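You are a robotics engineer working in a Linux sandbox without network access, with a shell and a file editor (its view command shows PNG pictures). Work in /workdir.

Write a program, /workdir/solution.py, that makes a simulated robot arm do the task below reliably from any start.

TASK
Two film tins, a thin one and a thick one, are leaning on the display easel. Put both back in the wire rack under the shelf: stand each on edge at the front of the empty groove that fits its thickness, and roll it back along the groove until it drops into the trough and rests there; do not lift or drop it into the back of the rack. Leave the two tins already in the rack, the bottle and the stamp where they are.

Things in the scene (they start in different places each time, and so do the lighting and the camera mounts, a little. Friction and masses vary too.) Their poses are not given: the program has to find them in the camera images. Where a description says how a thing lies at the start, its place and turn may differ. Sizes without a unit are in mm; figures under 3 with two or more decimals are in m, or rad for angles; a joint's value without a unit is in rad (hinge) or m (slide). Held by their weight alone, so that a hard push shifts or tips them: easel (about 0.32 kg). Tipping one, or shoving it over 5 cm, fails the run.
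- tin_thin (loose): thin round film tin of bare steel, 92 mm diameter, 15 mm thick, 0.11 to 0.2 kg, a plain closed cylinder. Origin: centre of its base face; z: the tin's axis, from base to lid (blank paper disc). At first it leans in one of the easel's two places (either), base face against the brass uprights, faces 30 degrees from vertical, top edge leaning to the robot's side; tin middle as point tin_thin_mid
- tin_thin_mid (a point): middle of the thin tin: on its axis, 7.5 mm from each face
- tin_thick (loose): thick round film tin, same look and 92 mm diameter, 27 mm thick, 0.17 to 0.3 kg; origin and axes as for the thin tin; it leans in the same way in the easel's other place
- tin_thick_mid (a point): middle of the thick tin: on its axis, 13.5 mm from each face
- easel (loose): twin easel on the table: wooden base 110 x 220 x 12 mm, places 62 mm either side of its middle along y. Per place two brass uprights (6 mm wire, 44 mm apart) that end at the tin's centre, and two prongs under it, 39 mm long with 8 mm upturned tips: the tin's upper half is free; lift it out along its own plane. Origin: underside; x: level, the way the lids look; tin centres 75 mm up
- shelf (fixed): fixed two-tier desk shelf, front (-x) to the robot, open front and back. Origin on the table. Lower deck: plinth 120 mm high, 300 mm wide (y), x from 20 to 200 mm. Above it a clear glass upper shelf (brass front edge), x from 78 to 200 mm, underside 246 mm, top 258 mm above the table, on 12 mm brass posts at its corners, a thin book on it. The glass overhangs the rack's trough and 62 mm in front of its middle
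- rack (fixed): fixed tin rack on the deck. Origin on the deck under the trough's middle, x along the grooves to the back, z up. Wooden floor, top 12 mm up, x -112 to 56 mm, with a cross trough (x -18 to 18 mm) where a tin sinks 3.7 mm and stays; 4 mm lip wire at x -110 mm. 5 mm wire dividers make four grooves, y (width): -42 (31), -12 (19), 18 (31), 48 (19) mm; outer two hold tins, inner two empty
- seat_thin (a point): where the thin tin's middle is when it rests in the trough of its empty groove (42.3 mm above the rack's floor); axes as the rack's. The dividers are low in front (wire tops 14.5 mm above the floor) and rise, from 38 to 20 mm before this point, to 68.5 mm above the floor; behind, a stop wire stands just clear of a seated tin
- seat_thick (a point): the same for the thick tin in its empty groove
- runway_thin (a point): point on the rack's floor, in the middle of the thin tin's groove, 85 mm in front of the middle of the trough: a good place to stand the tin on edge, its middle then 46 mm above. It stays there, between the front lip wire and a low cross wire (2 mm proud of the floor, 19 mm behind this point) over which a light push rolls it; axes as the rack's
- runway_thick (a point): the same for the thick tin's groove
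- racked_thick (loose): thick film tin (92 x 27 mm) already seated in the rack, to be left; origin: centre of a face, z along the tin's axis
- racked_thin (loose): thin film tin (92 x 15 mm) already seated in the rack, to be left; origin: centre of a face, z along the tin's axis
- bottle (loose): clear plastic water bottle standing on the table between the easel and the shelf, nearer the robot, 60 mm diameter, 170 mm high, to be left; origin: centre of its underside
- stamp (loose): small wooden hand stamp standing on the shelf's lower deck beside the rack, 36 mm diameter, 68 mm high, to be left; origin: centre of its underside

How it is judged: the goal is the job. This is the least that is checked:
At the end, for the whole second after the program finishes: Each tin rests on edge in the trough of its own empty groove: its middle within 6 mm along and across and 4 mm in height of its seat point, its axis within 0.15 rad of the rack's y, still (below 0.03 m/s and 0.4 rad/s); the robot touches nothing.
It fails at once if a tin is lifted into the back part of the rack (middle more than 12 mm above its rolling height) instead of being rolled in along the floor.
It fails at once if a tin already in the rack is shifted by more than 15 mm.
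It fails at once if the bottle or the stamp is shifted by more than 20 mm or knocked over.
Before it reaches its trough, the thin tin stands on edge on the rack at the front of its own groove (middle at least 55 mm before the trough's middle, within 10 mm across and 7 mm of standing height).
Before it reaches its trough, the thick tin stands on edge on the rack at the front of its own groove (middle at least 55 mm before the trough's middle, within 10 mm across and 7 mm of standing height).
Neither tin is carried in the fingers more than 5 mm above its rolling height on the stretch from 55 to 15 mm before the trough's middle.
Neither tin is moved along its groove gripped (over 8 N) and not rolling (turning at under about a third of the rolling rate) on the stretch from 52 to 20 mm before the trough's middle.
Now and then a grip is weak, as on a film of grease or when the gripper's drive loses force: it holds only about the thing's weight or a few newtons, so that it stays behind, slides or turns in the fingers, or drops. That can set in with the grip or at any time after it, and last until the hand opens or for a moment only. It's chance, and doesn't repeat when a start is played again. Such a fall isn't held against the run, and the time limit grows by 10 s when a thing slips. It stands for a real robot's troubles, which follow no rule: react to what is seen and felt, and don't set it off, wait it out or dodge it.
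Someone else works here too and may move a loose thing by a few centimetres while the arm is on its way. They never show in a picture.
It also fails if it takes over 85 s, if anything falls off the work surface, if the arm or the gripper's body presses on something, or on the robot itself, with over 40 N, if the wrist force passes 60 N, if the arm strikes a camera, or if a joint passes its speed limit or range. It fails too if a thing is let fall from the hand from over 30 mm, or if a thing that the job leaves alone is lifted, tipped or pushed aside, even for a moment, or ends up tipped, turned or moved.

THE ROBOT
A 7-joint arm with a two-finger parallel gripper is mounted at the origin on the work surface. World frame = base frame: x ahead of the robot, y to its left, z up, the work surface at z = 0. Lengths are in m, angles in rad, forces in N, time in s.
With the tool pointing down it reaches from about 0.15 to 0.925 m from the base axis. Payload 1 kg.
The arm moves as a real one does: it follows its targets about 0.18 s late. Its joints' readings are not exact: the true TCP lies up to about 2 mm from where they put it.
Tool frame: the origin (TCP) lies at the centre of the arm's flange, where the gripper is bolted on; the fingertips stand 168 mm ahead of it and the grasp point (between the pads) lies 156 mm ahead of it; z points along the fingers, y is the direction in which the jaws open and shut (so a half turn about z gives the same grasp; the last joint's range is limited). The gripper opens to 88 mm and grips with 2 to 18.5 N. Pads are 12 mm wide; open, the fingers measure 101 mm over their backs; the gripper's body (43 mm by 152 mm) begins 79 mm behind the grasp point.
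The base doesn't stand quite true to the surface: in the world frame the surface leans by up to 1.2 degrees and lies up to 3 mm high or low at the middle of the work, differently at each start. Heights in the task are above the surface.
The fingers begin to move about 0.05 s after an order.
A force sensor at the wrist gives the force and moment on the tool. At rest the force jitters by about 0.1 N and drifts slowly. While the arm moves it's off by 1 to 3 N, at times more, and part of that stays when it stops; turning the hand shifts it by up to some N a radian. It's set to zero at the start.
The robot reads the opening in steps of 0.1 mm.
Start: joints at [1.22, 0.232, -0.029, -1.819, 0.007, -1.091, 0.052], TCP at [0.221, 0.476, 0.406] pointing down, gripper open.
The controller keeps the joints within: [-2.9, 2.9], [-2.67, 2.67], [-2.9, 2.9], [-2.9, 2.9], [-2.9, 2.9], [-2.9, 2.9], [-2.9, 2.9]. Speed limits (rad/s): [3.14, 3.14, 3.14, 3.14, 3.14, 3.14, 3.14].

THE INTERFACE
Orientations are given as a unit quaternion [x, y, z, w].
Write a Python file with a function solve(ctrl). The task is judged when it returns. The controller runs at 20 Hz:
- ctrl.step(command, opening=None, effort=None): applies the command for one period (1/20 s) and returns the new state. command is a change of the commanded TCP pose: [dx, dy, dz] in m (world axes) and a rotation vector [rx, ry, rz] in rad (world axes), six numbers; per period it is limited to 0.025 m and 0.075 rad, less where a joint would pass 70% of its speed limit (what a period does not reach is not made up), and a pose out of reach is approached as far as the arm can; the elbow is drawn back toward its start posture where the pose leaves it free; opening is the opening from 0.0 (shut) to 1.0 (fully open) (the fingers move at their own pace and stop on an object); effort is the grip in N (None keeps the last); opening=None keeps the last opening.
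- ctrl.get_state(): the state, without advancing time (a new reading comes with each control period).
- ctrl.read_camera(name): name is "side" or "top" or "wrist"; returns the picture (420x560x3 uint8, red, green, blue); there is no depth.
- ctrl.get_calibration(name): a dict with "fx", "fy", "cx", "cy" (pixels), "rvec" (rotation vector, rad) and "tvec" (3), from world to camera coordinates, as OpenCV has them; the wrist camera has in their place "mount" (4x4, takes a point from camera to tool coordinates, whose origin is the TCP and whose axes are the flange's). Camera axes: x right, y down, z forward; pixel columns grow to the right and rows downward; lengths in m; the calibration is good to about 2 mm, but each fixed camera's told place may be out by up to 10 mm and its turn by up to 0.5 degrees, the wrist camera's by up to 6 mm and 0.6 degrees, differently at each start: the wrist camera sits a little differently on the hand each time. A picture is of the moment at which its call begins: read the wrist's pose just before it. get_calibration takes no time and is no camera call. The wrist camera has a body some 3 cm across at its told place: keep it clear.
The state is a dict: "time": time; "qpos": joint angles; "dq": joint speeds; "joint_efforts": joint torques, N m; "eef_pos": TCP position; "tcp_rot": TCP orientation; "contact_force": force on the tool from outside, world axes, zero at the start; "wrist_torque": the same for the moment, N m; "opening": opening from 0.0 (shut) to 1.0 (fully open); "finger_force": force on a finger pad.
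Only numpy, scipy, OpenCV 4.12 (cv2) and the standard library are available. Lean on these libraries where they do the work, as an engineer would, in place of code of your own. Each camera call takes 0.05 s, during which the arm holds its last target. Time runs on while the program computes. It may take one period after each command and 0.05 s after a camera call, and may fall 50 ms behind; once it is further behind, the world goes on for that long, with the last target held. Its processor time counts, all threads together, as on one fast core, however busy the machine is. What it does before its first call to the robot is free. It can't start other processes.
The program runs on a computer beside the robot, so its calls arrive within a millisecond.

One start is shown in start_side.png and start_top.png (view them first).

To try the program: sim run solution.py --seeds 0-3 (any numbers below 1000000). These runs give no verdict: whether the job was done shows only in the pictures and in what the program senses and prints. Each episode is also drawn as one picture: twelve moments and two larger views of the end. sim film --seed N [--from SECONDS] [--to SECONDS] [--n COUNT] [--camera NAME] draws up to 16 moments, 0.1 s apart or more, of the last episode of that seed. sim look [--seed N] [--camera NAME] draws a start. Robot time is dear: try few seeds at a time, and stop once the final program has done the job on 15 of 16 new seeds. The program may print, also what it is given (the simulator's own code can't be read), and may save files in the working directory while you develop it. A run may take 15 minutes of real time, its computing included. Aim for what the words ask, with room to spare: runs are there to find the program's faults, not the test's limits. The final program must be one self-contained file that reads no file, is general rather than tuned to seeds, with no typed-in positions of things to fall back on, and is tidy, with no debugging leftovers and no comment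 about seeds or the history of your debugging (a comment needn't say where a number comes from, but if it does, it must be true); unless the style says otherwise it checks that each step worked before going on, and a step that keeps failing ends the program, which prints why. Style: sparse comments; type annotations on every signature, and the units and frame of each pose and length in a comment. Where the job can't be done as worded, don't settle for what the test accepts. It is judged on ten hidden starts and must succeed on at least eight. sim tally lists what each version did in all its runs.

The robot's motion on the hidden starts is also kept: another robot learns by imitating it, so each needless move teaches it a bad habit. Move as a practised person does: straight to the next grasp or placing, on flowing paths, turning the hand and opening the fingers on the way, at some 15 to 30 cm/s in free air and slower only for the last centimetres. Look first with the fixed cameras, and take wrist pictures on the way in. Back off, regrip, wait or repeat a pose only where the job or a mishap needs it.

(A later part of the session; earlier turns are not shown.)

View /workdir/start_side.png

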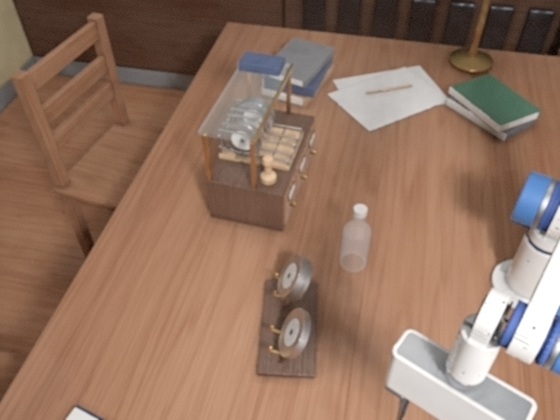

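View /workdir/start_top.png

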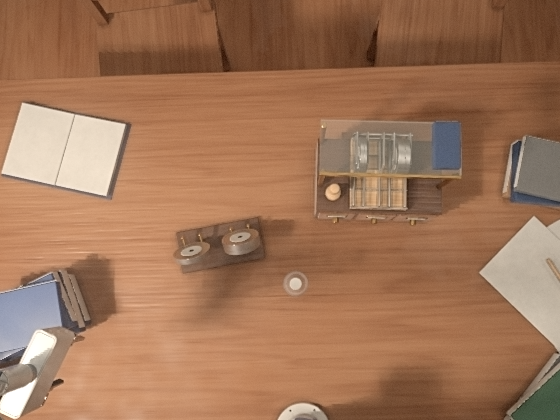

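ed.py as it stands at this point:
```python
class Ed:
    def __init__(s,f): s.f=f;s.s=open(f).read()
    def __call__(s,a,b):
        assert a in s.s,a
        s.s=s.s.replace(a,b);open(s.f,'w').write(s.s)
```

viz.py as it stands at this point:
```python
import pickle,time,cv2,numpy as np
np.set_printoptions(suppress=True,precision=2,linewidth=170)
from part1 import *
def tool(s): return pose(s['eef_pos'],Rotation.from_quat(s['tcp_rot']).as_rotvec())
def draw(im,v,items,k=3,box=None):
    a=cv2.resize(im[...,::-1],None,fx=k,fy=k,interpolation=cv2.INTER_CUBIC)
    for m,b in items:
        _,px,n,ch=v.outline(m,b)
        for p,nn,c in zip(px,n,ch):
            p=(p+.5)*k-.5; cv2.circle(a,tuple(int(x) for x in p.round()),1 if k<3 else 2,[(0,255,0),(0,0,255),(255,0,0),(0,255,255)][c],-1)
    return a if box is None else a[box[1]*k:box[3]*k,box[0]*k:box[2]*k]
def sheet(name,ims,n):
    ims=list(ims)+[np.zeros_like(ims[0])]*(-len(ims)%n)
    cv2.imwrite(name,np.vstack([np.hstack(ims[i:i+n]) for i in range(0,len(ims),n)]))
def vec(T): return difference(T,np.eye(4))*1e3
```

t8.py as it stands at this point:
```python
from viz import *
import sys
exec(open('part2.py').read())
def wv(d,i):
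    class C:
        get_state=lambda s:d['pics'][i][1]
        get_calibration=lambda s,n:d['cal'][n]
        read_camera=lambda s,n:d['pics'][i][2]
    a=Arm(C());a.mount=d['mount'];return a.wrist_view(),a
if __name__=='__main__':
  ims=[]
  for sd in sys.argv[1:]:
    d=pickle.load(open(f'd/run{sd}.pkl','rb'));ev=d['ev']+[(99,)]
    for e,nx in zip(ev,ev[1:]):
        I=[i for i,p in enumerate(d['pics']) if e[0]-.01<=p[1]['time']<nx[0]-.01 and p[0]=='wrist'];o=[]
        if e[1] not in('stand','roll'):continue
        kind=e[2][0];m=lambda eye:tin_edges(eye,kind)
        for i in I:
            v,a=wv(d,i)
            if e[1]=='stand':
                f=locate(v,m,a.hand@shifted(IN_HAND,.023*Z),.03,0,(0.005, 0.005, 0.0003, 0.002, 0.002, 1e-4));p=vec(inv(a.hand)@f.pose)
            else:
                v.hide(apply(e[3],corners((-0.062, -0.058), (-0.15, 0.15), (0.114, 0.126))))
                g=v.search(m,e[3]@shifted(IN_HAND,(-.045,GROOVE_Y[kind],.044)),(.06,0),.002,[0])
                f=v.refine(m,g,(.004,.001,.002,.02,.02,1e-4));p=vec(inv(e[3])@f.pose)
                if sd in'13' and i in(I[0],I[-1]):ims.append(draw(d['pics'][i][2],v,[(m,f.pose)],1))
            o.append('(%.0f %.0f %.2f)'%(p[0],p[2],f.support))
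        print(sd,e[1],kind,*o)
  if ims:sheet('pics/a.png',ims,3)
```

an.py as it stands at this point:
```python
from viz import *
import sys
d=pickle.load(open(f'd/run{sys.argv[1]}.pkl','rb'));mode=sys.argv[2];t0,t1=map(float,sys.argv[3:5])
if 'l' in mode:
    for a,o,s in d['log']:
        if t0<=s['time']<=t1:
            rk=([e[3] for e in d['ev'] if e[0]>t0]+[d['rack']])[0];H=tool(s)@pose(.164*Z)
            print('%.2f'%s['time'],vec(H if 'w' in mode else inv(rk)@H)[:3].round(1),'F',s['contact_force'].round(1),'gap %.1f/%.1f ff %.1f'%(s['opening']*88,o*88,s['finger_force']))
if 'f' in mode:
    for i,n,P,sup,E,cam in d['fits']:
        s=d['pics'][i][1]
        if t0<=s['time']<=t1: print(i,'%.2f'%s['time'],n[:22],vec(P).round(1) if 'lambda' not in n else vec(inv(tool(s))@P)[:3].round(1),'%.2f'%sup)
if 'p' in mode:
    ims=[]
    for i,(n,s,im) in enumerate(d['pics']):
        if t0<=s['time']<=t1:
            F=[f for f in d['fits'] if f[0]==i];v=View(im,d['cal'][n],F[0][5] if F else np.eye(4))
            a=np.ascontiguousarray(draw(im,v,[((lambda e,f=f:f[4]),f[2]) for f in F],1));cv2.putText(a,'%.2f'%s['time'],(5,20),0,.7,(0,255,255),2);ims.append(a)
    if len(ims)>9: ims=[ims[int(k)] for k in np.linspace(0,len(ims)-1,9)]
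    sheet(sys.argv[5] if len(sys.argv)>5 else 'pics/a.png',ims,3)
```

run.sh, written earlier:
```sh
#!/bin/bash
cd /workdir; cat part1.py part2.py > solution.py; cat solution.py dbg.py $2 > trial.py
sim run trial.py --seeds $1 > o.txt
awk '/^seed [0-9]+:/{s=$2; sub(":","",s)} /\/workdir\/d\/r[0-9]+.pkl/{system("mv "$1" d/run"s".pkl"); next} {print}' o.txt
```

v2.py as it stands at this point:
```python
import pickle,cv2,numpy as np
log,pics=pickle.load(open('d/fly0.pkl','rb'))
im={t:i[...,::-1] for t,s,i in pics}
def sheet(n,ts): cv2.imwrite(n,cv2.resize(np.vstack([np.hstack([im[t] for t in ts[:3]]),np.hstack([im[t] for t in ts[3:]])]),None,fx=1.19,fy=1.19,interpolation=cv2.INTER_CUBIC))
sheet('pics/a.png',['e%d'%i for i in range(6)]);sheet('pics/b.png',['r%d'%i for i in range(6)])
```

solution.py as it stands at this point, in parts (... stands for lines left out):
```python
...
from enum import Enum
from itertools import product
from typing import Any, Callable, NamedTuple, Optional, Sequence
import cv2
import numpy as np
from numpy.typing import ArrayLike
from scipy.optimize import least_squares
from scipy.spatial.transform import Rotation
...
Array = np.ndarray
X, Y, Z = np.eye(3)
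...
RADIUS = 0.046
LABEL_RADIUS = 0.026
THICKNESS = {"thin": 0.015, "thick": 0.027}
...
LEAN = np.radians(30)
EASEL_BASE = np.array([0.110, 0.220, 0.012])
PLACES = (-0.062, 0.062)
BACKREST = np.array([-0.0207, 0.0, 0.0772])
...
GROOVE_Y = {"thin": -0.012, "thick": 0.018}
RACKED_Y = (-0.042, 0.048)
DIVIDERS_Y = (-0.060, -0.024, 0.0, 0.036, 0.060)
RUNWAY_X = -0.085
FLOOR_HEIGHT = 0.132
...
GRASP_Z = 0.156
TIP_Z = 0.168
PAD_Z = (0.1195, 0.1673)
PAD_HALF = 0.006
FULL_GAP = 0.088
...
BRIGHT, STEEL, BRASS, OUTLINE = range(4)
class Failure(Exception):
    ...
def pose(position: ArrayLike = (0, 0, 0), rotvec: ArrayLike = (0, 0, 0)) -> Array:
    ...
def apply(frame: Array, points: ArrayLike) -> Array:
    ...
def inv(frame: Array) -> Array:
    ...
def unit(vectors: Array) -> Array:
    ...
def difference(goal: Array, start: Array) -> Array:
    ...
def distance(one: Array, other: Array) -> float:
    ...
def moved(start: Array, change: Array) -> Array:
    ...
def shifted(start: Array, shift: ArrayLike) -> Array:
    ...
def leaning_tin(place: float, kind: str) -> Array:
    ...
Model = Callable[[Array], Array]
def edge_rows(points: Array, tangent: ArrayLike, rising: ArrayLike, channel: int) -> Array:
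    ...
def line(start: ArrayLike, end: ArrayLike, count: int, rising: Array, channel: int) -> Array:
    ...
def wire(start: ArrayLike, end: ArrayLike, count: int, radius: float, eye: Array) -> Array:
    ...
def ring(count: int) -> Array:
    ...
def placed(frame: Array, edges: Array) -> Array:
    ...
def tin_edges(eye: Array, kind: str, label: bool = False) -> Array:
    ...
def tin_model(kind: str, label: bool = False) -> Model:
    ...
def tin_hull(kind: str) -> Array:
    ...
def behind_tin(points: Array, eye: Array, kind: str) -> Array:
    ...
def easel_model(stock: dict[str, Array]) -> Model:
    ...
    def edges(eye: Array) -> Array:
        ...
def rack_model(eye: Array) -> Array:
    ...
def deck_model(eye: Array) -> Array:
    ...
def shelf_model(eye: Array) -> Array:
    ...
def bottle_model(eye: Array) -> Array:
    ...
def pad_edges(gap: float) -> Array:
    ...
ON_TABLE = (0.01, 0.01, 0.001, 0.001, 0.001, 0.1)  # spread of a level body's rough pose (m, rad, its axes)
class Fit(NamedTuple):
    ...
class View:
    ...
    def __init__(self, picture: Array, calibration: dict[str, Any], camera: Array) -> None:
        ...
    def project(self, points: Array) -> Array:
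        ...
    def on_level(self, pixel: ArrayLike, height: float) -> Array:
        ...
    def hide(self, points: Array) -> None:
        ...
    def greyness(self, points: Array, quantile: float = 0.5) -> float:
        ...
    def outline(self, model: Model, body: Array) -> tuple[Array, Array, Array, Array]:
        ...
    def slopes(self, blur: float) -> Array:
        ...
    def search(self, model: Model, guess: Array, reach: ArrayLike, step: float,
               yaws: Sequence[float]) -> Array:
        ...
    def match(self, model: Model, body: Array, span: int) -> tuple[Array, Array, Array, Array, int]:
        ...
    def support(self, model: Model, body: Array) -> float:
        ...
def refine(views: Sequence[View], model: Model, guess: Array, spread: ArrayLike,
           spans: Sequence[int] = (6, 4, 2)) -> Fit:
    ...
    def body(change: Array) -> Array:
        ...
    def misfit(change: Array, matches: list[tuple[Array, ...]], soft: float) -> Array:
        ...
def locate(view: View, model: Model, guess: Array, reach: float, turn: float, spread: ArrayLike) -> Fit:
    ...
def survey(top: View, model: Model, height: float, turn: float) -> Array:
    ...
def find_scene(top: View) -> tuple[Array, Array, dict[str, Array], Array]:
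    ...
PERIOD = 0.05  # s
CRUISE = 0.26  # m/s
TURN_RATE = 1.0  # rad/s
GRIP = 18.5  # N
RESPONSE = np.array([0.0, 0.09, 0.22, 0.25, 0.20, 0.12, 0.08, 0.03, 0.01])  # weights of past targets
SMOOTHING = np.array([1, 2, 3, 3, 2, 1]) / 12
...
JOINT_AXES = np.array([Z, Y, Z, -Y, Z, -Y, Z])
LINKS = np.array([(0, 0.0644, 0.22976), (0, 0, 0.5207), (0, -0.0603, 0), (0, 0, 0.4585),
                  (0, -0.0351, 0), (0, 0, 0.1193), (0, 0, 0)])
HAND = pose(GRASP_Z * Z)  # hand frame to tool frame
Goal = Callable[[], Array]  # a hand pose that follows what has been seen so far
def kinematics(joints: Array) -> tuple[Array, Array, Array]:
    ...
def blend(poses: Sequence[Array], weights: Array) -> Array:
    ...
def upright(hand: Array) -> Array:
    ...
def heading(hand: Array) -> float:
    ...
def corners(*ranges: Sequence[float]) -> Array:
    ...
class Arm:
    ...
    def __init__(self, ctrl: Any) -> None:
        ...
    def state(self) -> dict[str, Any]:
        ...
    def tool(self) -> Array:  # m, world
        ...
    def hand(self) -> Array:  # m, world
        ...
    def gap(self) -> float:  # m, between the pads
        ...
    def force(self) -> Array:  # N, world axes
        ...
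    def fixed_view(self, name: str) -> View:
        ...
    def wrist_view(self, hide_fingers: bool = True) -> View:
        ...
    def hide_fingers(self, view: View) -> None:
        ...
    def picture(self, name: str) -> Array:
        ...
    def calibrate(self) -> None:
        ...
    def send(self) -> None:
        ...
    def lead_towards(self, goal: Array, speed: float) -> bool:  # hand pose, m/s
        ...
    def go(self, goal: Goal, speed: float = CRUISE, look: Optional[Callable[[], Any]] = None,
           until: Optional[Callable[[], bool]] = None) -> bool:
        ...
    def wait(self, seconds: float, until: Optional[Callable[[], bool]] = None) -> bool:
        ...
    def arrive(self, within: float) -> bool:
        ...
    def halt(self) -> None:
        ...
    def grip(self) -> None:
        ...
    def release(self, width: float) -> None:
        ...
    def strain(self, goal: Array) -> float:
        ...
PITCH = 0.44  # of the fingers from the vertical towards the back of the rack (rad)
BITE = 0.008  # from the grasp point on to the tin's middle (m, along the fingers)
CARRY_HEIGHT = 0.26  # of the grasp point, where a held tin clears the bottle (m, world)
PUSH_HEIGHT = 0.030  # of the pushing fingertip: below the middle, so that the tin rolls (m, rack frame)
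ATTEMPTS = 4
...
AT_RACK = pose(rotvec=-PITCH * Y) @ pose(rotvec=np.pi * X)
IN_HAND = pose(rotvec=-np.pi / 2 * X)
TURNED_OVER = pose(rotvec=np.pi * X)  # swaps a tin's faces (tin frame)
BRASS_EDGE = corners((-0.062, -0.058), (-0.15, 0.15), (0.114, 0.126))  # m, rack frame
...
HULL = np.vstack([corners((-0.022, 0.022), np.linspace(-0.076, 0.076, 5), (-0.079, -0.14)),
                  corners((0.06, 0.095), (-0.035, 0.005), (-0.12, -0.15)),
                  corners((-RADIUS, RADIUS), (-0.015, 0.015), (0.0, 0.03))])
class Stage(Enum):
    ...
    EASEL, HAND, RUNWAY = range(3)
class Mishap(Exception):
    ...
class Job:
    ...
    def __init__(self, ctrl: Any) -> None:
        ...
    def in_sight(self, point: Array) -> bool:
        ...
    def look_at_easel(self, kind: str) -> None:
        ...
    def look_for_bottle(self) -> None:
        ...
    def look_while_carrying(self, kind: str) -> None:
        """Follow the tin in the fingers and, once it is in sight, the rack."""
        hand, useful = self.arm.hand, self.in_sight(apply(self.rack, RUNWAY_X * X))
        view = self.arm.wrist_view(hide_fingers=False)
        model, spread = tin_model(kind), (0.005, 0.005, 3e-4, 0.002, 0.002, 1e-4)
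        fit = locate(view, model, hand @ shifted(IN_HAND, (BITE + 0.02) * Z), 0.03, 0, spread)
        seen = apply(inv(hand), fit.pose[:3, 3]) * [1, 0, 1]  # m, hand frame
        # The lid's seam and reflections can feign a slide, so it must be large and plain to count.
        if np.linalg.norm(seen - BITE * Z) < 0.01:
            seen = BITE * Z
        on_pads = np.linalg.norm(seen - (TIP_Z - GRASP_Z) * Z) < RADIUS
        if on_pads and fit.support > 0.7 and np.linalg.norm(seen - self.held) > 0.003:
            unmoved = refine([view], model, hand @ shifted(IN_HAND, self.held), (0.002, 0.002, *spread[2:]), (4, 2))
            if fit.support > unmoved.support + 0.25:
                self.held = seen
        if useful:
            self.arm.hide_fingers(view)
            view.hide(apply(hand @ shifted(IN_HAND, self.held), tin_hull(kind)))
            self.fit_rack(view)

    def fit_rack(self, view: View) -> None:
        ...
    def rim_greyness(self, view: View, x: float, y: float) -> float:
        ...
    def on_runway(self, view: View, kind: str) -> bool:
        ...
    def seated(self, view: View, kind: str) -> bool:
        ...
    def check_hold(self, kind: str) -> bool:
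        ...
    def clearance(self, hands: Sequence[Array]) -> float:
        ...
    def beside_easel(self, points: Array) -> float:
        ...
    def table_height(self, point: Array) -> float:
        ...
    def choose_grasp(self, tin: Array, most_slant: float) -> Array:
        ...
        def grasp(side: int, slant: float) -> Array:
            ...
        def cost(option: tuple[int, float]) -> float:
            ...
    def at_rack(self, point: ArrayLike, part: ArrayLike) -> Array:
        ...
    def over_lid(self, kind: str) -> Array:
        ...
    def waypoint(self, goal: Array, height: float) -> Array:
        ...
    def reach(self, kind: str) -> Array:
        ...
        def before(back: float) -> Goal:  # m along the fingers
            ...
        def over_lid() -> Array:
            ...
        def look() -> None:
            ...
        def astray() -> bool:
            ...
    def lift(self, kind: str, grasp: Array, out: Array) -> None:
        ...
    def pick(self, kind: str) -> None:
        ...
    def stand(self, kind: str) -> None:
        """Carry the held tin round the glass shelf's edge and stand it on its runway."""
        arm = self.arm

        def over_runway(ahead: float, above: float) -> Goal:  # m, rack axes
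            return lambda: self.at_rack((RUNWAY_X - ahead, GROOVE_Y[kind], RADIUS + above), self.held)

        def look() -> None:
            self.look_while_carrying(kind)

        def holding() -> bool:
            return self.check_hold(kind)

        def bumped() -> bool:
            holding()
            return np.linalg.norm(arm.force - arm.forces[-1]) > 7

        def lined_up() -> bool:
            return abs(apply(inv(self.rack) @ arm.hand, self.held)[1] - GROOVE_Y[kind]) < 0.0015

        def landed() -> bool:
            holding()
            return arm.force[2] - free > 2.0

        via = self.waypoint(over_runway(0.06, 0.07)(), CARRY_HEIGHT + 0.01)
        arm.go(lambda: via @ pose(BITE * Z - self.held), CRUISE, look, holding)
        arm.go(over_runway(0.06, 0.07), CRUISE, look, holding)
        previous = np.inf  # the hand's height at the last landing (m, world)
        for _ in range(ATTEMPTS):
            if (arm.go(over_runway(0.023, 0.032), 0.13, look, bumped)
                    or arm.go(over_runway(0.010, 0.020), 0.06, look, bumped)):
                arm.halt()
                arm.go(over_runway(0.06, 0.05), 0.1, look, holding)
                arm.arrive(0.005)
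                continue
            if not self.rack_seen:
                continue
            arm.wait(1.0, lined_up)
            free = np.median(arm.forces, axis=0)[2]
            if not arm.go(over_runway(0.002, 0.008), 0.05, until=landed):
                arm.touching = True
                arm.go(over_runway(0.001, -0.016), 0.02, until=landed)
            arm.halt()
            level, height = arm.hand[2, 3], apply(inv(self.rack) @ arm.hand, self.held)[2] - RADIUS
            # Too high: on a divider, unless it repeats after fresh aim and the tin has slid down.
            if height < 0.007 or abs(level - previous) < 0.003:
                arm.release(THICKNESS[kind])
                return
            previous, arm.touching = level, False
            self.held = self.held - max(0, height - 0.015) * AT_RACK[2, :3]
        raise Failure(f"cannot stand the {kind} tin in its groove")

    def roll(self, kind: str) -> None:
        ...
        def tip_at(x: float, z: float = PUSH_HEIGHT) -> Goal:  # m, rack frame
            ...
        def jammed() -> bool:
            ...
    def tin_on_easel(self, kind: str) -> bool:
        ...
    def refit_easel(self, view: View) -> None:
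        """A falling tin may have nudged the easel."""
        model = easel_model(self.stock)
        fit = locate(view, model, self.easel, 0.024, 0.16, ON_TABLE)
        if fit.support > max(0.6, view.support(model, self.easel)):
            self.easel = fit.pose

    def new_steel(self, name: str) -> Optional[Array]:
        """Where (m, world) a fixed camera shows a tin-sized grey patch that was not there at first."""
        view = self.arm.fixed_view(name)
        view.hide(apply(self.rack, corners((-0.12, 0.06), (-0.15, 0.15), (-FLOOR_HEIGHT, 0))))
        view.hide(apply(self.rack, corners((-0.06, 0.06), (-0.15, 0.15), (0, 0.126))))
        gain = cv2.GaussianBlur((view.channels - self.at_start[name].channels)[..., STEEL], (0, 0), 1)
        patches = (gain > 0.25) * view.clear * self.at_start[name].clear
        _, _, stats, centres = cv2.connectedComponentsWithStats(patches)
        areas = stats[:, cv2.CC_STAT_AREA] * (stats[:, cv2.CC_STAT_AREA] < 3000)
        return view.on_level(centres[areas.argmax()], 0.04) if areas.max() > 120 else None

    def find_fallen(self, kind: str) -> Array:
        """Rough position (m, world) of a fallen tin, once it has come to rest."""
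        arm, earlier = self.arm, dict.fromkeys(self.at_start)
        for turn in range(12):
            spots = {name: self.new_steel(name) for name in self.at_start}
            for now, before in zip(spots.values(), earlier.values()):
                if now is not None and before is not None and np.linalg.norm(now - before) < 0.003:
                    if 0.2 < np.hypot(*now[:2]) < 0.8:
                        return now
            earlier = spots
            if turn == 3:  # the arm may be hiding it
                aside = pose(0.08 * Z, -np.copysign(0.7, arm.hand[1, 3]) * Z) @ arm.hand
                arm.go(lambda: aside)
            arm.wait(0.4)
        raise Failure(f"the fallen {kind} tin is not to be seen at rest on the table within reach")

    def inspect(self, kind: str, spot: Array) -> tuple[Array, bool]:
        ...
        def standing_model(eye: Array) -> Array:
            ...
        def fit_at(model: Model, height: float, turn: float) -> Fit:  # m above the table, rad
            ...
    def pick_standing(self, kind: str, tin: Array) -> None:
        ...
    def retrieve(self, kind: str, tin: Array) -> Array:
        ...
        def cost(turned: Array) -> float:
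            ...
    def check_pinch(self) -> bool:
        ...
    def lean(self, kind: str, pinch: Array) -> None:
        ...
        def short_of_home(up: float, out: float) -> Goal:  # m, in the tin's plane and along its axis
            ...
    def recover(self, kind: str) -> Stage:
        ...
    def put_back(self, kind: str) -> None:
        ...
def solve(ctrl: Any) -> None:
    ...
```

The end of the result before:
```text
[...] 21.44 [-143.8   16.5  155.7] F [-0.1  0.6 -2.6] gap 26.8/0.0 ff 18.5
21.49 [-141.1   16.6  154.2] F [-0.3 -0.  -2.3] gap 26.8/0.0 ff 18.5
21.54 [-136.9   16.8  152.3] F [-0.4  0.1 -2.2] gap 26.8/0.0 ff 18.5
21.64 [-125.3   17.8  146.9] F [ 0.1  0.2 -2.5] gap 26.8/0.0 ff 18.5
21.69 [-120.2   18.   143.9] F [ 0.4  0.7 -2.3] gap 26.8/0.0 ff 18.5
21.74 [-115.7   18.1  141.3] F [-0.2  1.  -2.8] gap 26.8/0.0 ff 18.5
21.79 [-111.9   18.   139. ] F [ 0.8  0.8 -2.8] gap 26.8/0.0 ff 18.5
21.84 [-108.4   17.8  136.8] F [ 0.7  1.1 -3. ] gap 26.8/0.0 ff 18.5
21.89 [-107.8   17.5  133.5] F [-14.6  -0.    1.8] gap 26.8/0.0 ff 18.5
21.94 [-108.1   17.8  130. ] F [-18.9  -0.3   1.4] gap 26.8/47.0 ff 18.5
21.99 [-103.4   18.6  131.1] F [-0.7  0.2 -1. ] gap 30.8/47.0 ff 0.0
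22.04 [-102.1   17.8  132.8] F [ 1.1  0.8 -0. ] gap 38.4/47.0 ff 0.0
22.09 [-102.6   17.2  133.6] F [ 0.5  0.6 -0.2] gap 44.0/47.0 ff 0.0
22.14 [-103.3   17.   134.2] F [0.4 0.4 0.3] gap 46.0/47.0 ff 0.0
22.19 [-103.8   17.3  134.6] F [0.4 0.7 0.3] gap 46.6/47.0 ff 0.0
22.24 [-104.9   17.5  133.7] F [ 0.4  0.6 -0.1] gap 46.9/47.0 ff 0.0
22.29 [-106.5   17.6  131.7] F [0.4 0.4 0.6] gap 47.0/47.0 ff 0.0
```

```bash
cd /workdir && python3 - <<'E'
from ed import Ed
rep=Ed('part2.py')
rep('''        if np.linalg.norm(seen - BITE * Z) < 0.01:
            seen = BITE * Z
''','''        seen, margin = (seen, 0.25) if np.linalg.norm(seen - BITE * Z) > 0.01 else (BITE * Z, 0.1)
''')
rep("unmoved.support + 0.25","unmoved.support + margin")
rep("np.linalg.norm(arm.force - arm.forces[-1]) > 7","np.linalg.norm((arm.force - arm.forces[-1])[:2]) > 7")
rep('''            holding()
            return arm.force[2] - free > 2.0''','''            return bumped() or arm.force[2] - free > 2.0''')
s=open('part2.py').read()
a=s.index("            if (arm.go(over_runway(0.023");b=s.index("            level, height = ")
rep(s[a:b],'''            if not (arm.go(over_runway(0.023, 0.032), 0.13, look, bumped)
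                    or arm.go(over_runway(0.010, 0.020), 0.06, look, bumped)):
                if not self.rack_seen:
                    continue
                arm.wait(1.0, lambda: lined_up() or bumped())
                free = np.median(arm.forces, axis=0)[2]
                if not arm.go(over_runway(0.002, 0.008), 0.05, until=landed):
                    arm.touching = True
                    arm.go(over_runway(0.001, -0.016), 0.02, until=landed)
            arm.halt()
            if bumped():
                arm.go(over_runway(0.06, 0.05), 0.1, look, holding)
                arm.touching = False
                arm.arrive(0.005)
                continue
''')
E
./run.sh 1005 fg.py
python3 - <<'E'
from viz import *
d=pickle.load(open('d/run17.pkl','rb'))
P=[p for p in d['pics'] if p[1]['time']>6.2]
print([(p[0],round(p[1]['time'],1)) for p in P][:6])
ims=[P[0][2],[p for p in P if p[0]=='top'][-1][2],d['pics'][0][2]]
cv2.imwrite('pics/a.png',np.hstack(ims)[...,::-1])
E
```

View /workdir/pics/a.png

```text
seed 1005: ran (29.37 s, 0.47 s of it while the program computed)
  peaks : {'wrist_N': 16.88, 'joint_speed': 0.45}
     release [-85.3 -11.7  44.1] held [0. 0. 8.] dF [-1.6 -0.8  5.1]
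    false held at 19.6667
     release [-85.3  18.6  49.4] held [0. 0. 8.] dF [-1.4 -0.6  4.9]
    Both tins rest in their troughs.
    [(0.57, 'pick', ['thin']), (6.17, 'stand', ['thin']), (10.07, 'roll', ['thin']), (12.97, 'pick', ['thick']), (17.52, 'stand', ['thick']), (24.57, 'roll', ['thick'])]
1 run
[('wrist', 6.8), ('top', 7.3), ('side', 7.3), ('top', 7.8), ('side', 7.8), ('top', 8.3)]
```

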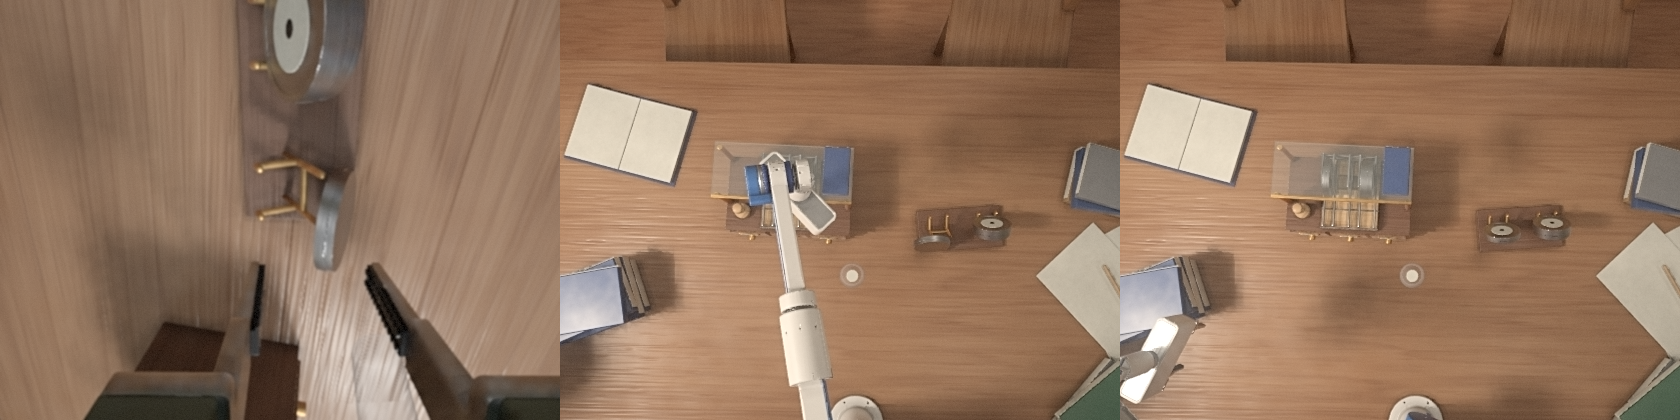

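```bash
cd /workdir && cat > t20.py <<'E'
from t8 import *
class C:
    def __init__(s,d):s.d=d;s.i=0
    get_state=lambda s:s.d['pics'][s.i][1]
    get_calibration=lambda s,n:s.d['cal'][n]
    read_camera=lambda s,n:s.d['pics'][s.i][2]
for sd in (17,18):
  d=pickle.load(open(f'd/run{sd}.pkl','rb'));c=C(d);a=Arm(c);st={}
  for i,p in enumerate(d['pics']):
    if p[0]=='wrist':continue
    c.i=i;view=a.fixed_view(p[0])
    if p[0] not in st:st[p[0]]=view;continue
    rack=d['rack']
    view.hide(apply(rack, corners((-0.12, 0.06), (-0.15, 0.15), (-FLOOR_HEIGHT, 0))))
    view.hide(apply(rack, corners((-0.06, 0.06), (-0.15, 0.15), (0, 0.126))))
    gain = cv2.GaussianBlur((view.channels - st[p[0]].channels)[..., STEEL], (0, 0), 1)
    patches = (gain > 0.25) * view.clear * st[p[0]].clear
    _, _, stats, centres = cv2.connectedComponentsWithStats(patches)
    print(sd,p[0],round(p[1]['time'],1),[(int(x),view.on_level(cc,.04)[:2].round(3).tolist()) for x,cc in zip(stats[1:,4],centres[1:]) if x>15])
d=pickle.load(open('d/run17.pkl','rb'))
i=[i for i,p in enumerate(d['pics']) if p[0]=='wrist'][-1];v,a=wv(d,i)
oe=pose(rotvec=np.pi/2*Y);m=lambda eye:placed(oe,tin_edges(apply(inv(oe),eye),'thin'))
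spot=v.on_level(np.array([332,220]),.058);ims=[]
for h in(.046,.058):
  for sp in(ON_TABLE,(.01,.01,.001,.001,.1,.1)):
    f=locate(v,m,pose((*spot[:2],h)),.05,np.pi/2,sp);print(h,vec(f.pose),f.support);ims.append(draw(d['pics'][i][2],v,[(m,f.pose)],1))
sheet('pics/a.png',ims,4)
E
python3 t20.py
```

View /workdir/pics/a.png

```text
17 top 7.3 [(52, [0.455, -0.155])]
17 side 7.3 [(100, [0.466, -0.203])]
17 top 7.8 [(53, [0.455, -0.155])]
17 side 7.8 [(101, [0.465, -0.203])]
17 top 8.3 [(53, [0.455, -0.155])]
17 side 8.3 [(103, [0.466, -0.204])]
17 top 8.8 [(52, [0.455, -0.155])]
17 side 8.8 [(104, [0.466, -0.203])]
17 top 10.7 [(53, [0.455, -0.155])]
17 side 10.7 []
17 top 11.2 [(51, [0.455, -0.156])]
17 side 11.2 []
17 top 11.7 [(53, [0.455, -0.155])]
17 side 11.7 []
17 top 12.2 [(52, [0.455, -0.155])]
17 side 12.2 []
17 top 12.7 [(52, [0.455, -0.155])]
17 side 12.7 []
17 top 13.2 [(53, [0.455, -0.155])]
17 side 13.2 []
17 top 13.7 [(52, [0.455, -0.155])]
17 side 13.7 []
17 top 14.2 [(52, [0.455, -0.156])]
17 side 14.2 []
18 top 5.6 []
18 side 5.7 []
18 top 6.1 []
18 side 6.2 [(57, [-0.016, 0.311])]
18 top 6.6 []
18 side 6.7 []
18 top 7.1 []
18 side 7.2 []
18 top 9.0 []
18 side 9.0 []
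18 top 9.5 []
18 side 9.5 []
18 top 10.0 []
18 side 10.0 []
18 top 10.5 []
18 side 10.5 []
18 top 11.0 []
18 side 11.0 []
18 top 11.5 []
18 side 11.5 []
18 top 12.0 []
18 side 12.0 []
18 top 12.5 []
18 side 12.5 []
0.046 [ 461.54 -167.96   45.82   -0.      0.09  -31.52] 0.6739130434782609
0.046 [ 461.84 -168.41   45.97    0.     33.18    1.5 ] 0.7608695652173914
0.058 [ 462.7  -171.54   57.8     0.      0.17  -37.96] 0.6521739130434783
0.058 [ 463.08 -171.5    58.05   -0.     36.85  -13.08] 0.782608695652174
```

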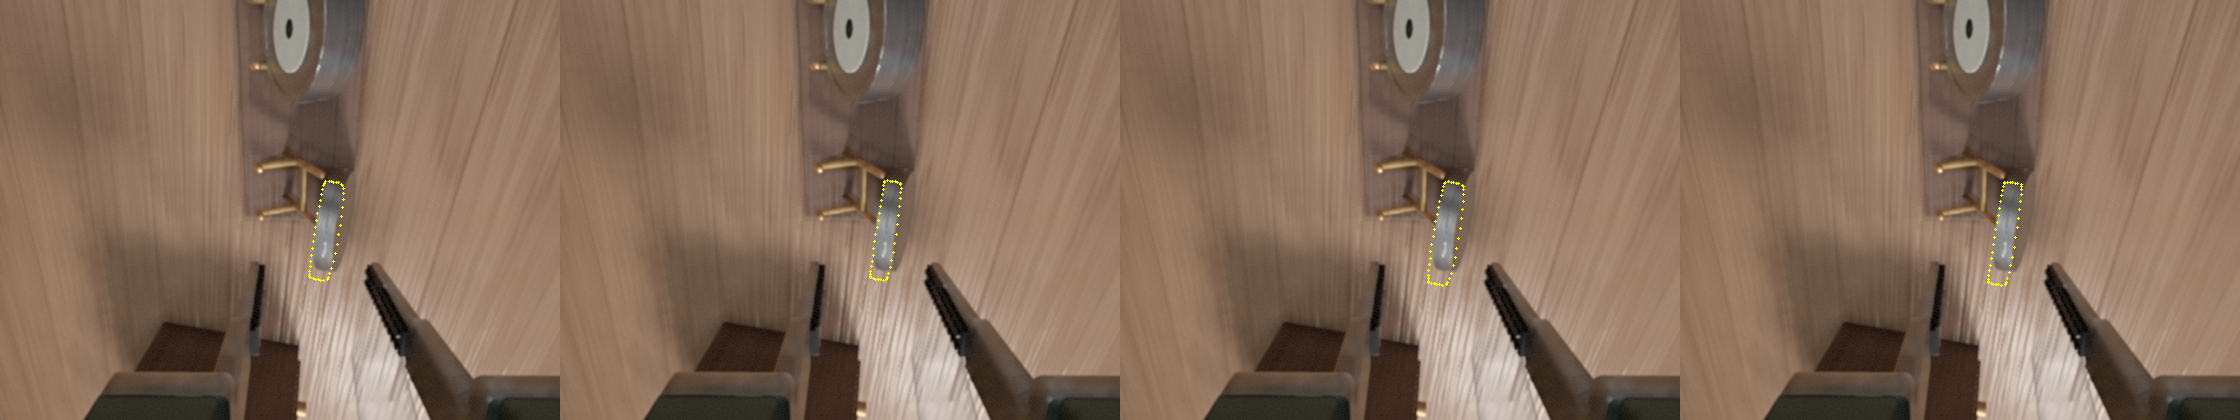

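```bash
cd /workdir && python3 - <<'E'
from ed import Ed
rep=Ed('part2.py')
rep('''    def new_steel(self, name: str) -> Optional[Array]:
        """Where (m, world) a fixed camera shows a tin-sized grey patch that was not there at first."""''','''    def new_steel(self, name: str, least: int) -> Optional[Array]:
        """Where (m, world) a fixed camera shows a new grey patch that covers over least px."""''')
rep("areas.max() > 120","areas.max() > least")
rep("self.new_steel(name) for","self.new_steel(name, 120 if turn < 4 else 40) for")
E
./run.sh 17 fc.py; ./run.sh 19-20 fc.py; python3 -m pyflakes solution.py; awk 'length>120' solution.py
```

```text
seed 17: ran (44.78 s, 0.68 s of it while the program computed)
  peaks : {'wrist_N': 38.16, 'joint_speed': 0.45}
    fault at 6.0833
    Mishap: the thin tin is not in the fingers
    Mishap: the fingers struck something at the fallen thin tin
    Mishap: the fingers struck something at the fallen thin tin
     release [-87.3 -11.9  52. ] held [0. 0. 8.] dF [ 0.  -0.2  3.7]
     release [-85.9  17.9  47.7] held [0. 0. 8.] dF [-1.6 -0.5  6.6]
    Both tins rest in their troughs.
    [(0.53, 'pick', ['thin']), (6.08, 'stand', ['thin']), (6.23, 'recover', ['thin']), (6.28, 'tin_on_easel', ['thin']), (7.28, 'find_fallen', ['thin']), (7.88, 'inspect', ['thin']), (9.38, 'pick_standing', ['thin']), (11.73, 'recover', ['thin']), (12.18, 'tin_on_easel', ['thin']), (13.33, 'find_fallen', ['thin']), (13.93, 'inspect', ['thin']), (15.48, 'pick_standing', ['thin']), (17.78, 'recover', ['thin']), (18.23, 'tin_on_easel', ['thin']), (19.48, 'find_fallen', ['thin']), (20.08, 'inspect', ['thin']), (21.63, 'pick_standing', ['thin']), (25.53, 'stand', ['thin']), (28.73, 'roll', ['thin']), (31.63, 'pick', ['thick']), (36.18, 'stand', ['thick']), (40.03, 'roll', ['thick'])]
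1 run
seed 19: ran (14.72 s, 0.47 s of it while the program computed)
  peaks : {'wrist_N': 3.4, 'joint_speed': 0.41}
    fault at 4.625
    Mishap: the thick tin is not in the fingers
    Stopped: the fallen thick tin is not to be seen at rest on the table within reach
    [(0.57, 'pick', ['thick']), (4.62, 'stand', ['thick']), (4.78, 'recover', ['thick']), (4.83, 'tin_on_easel', ['thick']), (5.78, 'find_fallen', ['thick'])]
seed 20: ran (22.12 s, 0.62 s of it while the program computed)
  peaks : {'wrist_N': 1.88, 'joint_speed': 0.45}
    fault at 4.4833
    Mishap: the thin tin is not in the fingers
    Mishap: the wrist camera has lost the fallen thin tin
    Mishap: the wrist camera has lost the fallen thin tin
    Mishap: the wrist camera has lost the fallen thin tin
    Stopped: the thin tin keeps getting away
    [(0.53, 'pick', ['thin']), (4.48, 'stand', ['thin']), (4.63, 'recover', ['thin']), (4.68, 'tin_on_easel', ['thin']), (5.78, 'find_fallen', ['thin']), (9.83, 'inspect', ['thin']), (11.49, 'retrieve', ['thin']), (12.89, 'recover', ['thin']), (13.69, 'find_fallen', ['thin']), (14.29, 'inspect', ['thin']), (15.34, 'retrieve', ['thin']), (16.79, 'recover', ['thin']), (17.59, 'find_fallen', ['thin']), (18.19, 'inspect', ['thin']), (19.3, 'retrieve', ['thin'])]
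2 run
```

```bash
cd /workdir && python3 - <<'E'
from viz import *
ims=[]
for sd,T in((17,[('wrist',9.3),('wrist',15.4),('wrist',21.6),('top',19.5)]),(19,[('wrist',5.3),('top',5.8),('top',14),('side',14)]),(20,[('top',9.7),('side',9.7),('wrist',11.4),('wrist',12.8)])):
  d=pickle.load(open(f'd/run{sd}.pkl','rb'))
  ims.append(np.hstack([min((p for p in d['pics'] if p[0]==n),key=lambda p:abs(p[1]['time']-t))[2] for n,t in T]))
cv2.imwrite('pics/a.png',np.vstack(ims)[...,::-1])
E
python3 an.py 17 lw 11.3 12; python3 an.py 17 lw 17.4 18;python3 an.py 17 f 9 22;  python3 an.py 20 f 11 22
```

View /workdir/pics/a.png

```text
11.33 [ 441.8 -184.6  123.4] F [ 1.1 -2.1  0.1] gap 45.0/45.0 ff 0.0
11.38 [ 441.7 -184.5  115.7] F [ 0.4 -2.9 -0.4] gap 45.0/45.0 ff 0.0
11.43 [ 441.6 -184.5  108.8] F [ 0.7 -2.3  0.3] gap 45.0/45.0 ff 0.0
11.48 [ 441.6 -184.5  102.7] F [ 0.5 -1.9  0.8] gap 45.0/45.0 ff 0.0
11.53 [ 441.7 -184.6   97. ] F [ 1.  -1.6 -0.1] gap 45.0/45.0 ff 0.0
11.58 [ 441.7 -184.6   91.5] F [ 0.2 -2.4  0.5] gap 45.0/45.0 ff 0.0
11.63 [ 441.7 -184.7   86.2] F [ 0.2 -2.9  0.2] gap 45.0/45.0 ff 0.0
11.68 [ 441.7 -184.8   80.9] F [ 0.2 -2.4  0.5] gap 45.0/45.0 ff 0.0
11.73 [ 441.7 -184.9   75.8] F [-1.  -1.   9.9] gap 45.0/45.0 ff 5.1
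11.78 [ 442.2 -185.2   71.6] F [ 0.2 -1.4 -1. ] gap 45.0/45.0 ff 0.5
11.83 [ 440.5 -184.8   68.2] F [ 0.1 -2.6 -1.6] gap 45.0/45.0 ff 0.4
11.88 [ 439.4 -184.6   68.6] F [ 1.3 -1.9 -0.3] gap 45.0/45.0 ff 0.0
11.93 [ 439.2 -184.4   71. ] F [ 0.8 -1.2 -0. ] gap 45.0/45.0 ff 0.0
11.98 [ 439.4 -184.5   74.9] F [ 1.3 -2.2  0.1] gap 45.0/45.0 ff 0.0
17.43 [ 444.5 -193.4  116. ] F [ 0.9 -1.6 -0.6] gap 45.0/45.0 ff 0.0
17.48 [ 444.4 -193.4  109.2] F [ 1.3 -1.4 -0.2] gap 45.0/45.0 ff 0.0
17.53 [ 444.5 -193.4  103.1] F [ 1.3 -1.5 -0. ] gap 45.0/45.0 ff 0.0
17.58 [ 444.6 -193.3   97.3] F [ 0.5 -1.1  0.1] gap 45.0/45.0 ff 0.0
17.63 [ 444.7 -193.2   91.8] F [ 0.5 -1.9 -0. ] gap 45.0/45.0 ff 0.0
17.68 [ 444.8 -193.1   86.4] F [ 0.4 -1.4  0.6] gap 45.0/45.0 ff 0.0
17.73 [ 444.7 -193.    81.1] F [ 1.2 -1.3  0.3] gap 45.0/45.0 ff 0.0
17.78 [ 444.8 -193.1   76.4] F [-4.1  1.8 25.4] gap 45.0/45.0 ff 12.7
17.83 [ 445.3 -193.4   74.6] F [-10.9   5.8  44. ] gap 44.9/45.0 ff 22.0
17.88 [ 447.1 -194.1   74.3] F [-6.4  2.8 30.3] gap 44.9/45.0 ff 15.0
17.93 [ 447.1 -194.1   74.8] F [-3.   0.5 18.1] gap 44.9/45.0 ff 9.0
17.98 [ 447.  -194.    75.8] F [ 1.6 -1.1  7.1] gap 45.0/45.0 ff 3.7
18 9.28 Job.inspect.<locals>.s [ 441.5 -184.6   41.3   -0.     0.1   66.5] 0.91
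18 9.28 tin_model.<locals>.<la [ 24.    3.2 413. ] 0.50
18 9.28 tin_model.<locals>.<la [ 24.5  -0.2 401.1] 0.36
19 12.88 easel_model.<locals>.e [ 500.4 -267.2   -6.4    0.4   -0.9  110.2] 0.72
24 15.38 Job.inspect.<locals>.s [ 444.3 -193.    41.4    0.    -0.1  130.7] 0.63
24 15.38 tin_model.<locals>.<la [ 22.1   8.5 414.1] 0.44
24 15.38 tin_model.<locals>.<la [ 21.6   1.3 402.3] 0.31
25 18.98 easel_model.<locals>.e [ 501.8 -267.8   -6.9    0.4   -1.    90.5] 0.73
30 21.53 Job.inspect.<locals>.s [ 445.7 -194.2   40.9    0.    -0.1  131.6] 0.61
30 21.53 tin_model.<locals>.<la [ 23.7   9.2 414.5] 0.50
30 21.53 tin_model.<locals>.<la [ 23.8   6.6 402.6] 0.39
26 11.38 Job.inspect.<locals>.s [408.7 284.3  40.6  -0.    0.1 289.6] 0.74
26 11.38 tin_model.<locals>.<la [ 13.7 -53.  414.3] 0.36
26 11.38 tin_model.<locals>.<la [-10.2  54.4 402.3] 0.76
27 12.84 tin_model.<locals>.<la [ 24.8   4.3 272.3] 0.39
32 15.24 Job.inspect.<locals>.s [408.7 284.3  40.6  -0.    0.1 291.6] 0.65
32 15.24 tin_model.<locals>.<la [ 10.  -54.5 414.7] 0.36
32 15.24 tin_model.<locals>.<la [-11.6  54.6 402.7] 0.72
33 16.74 tin_model.<locals>.<la [ 30.2   1.7 270.4] 0.33
38 19.19 Job.inspect.<locals>.s [408.8 284.1  40.6  -0.    0.1 289.2] 0.72
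38 19.19 tin_model.<locals>.<la [ 14.4 -51.4 414.8] 0.36
38 19.19 tin_model.<locals>.<la [-11.   53.8 402.6] 0.80
39 20.70 tin_model.<locals>.<la [ 23.6   3.7 270.9] 0.36
```

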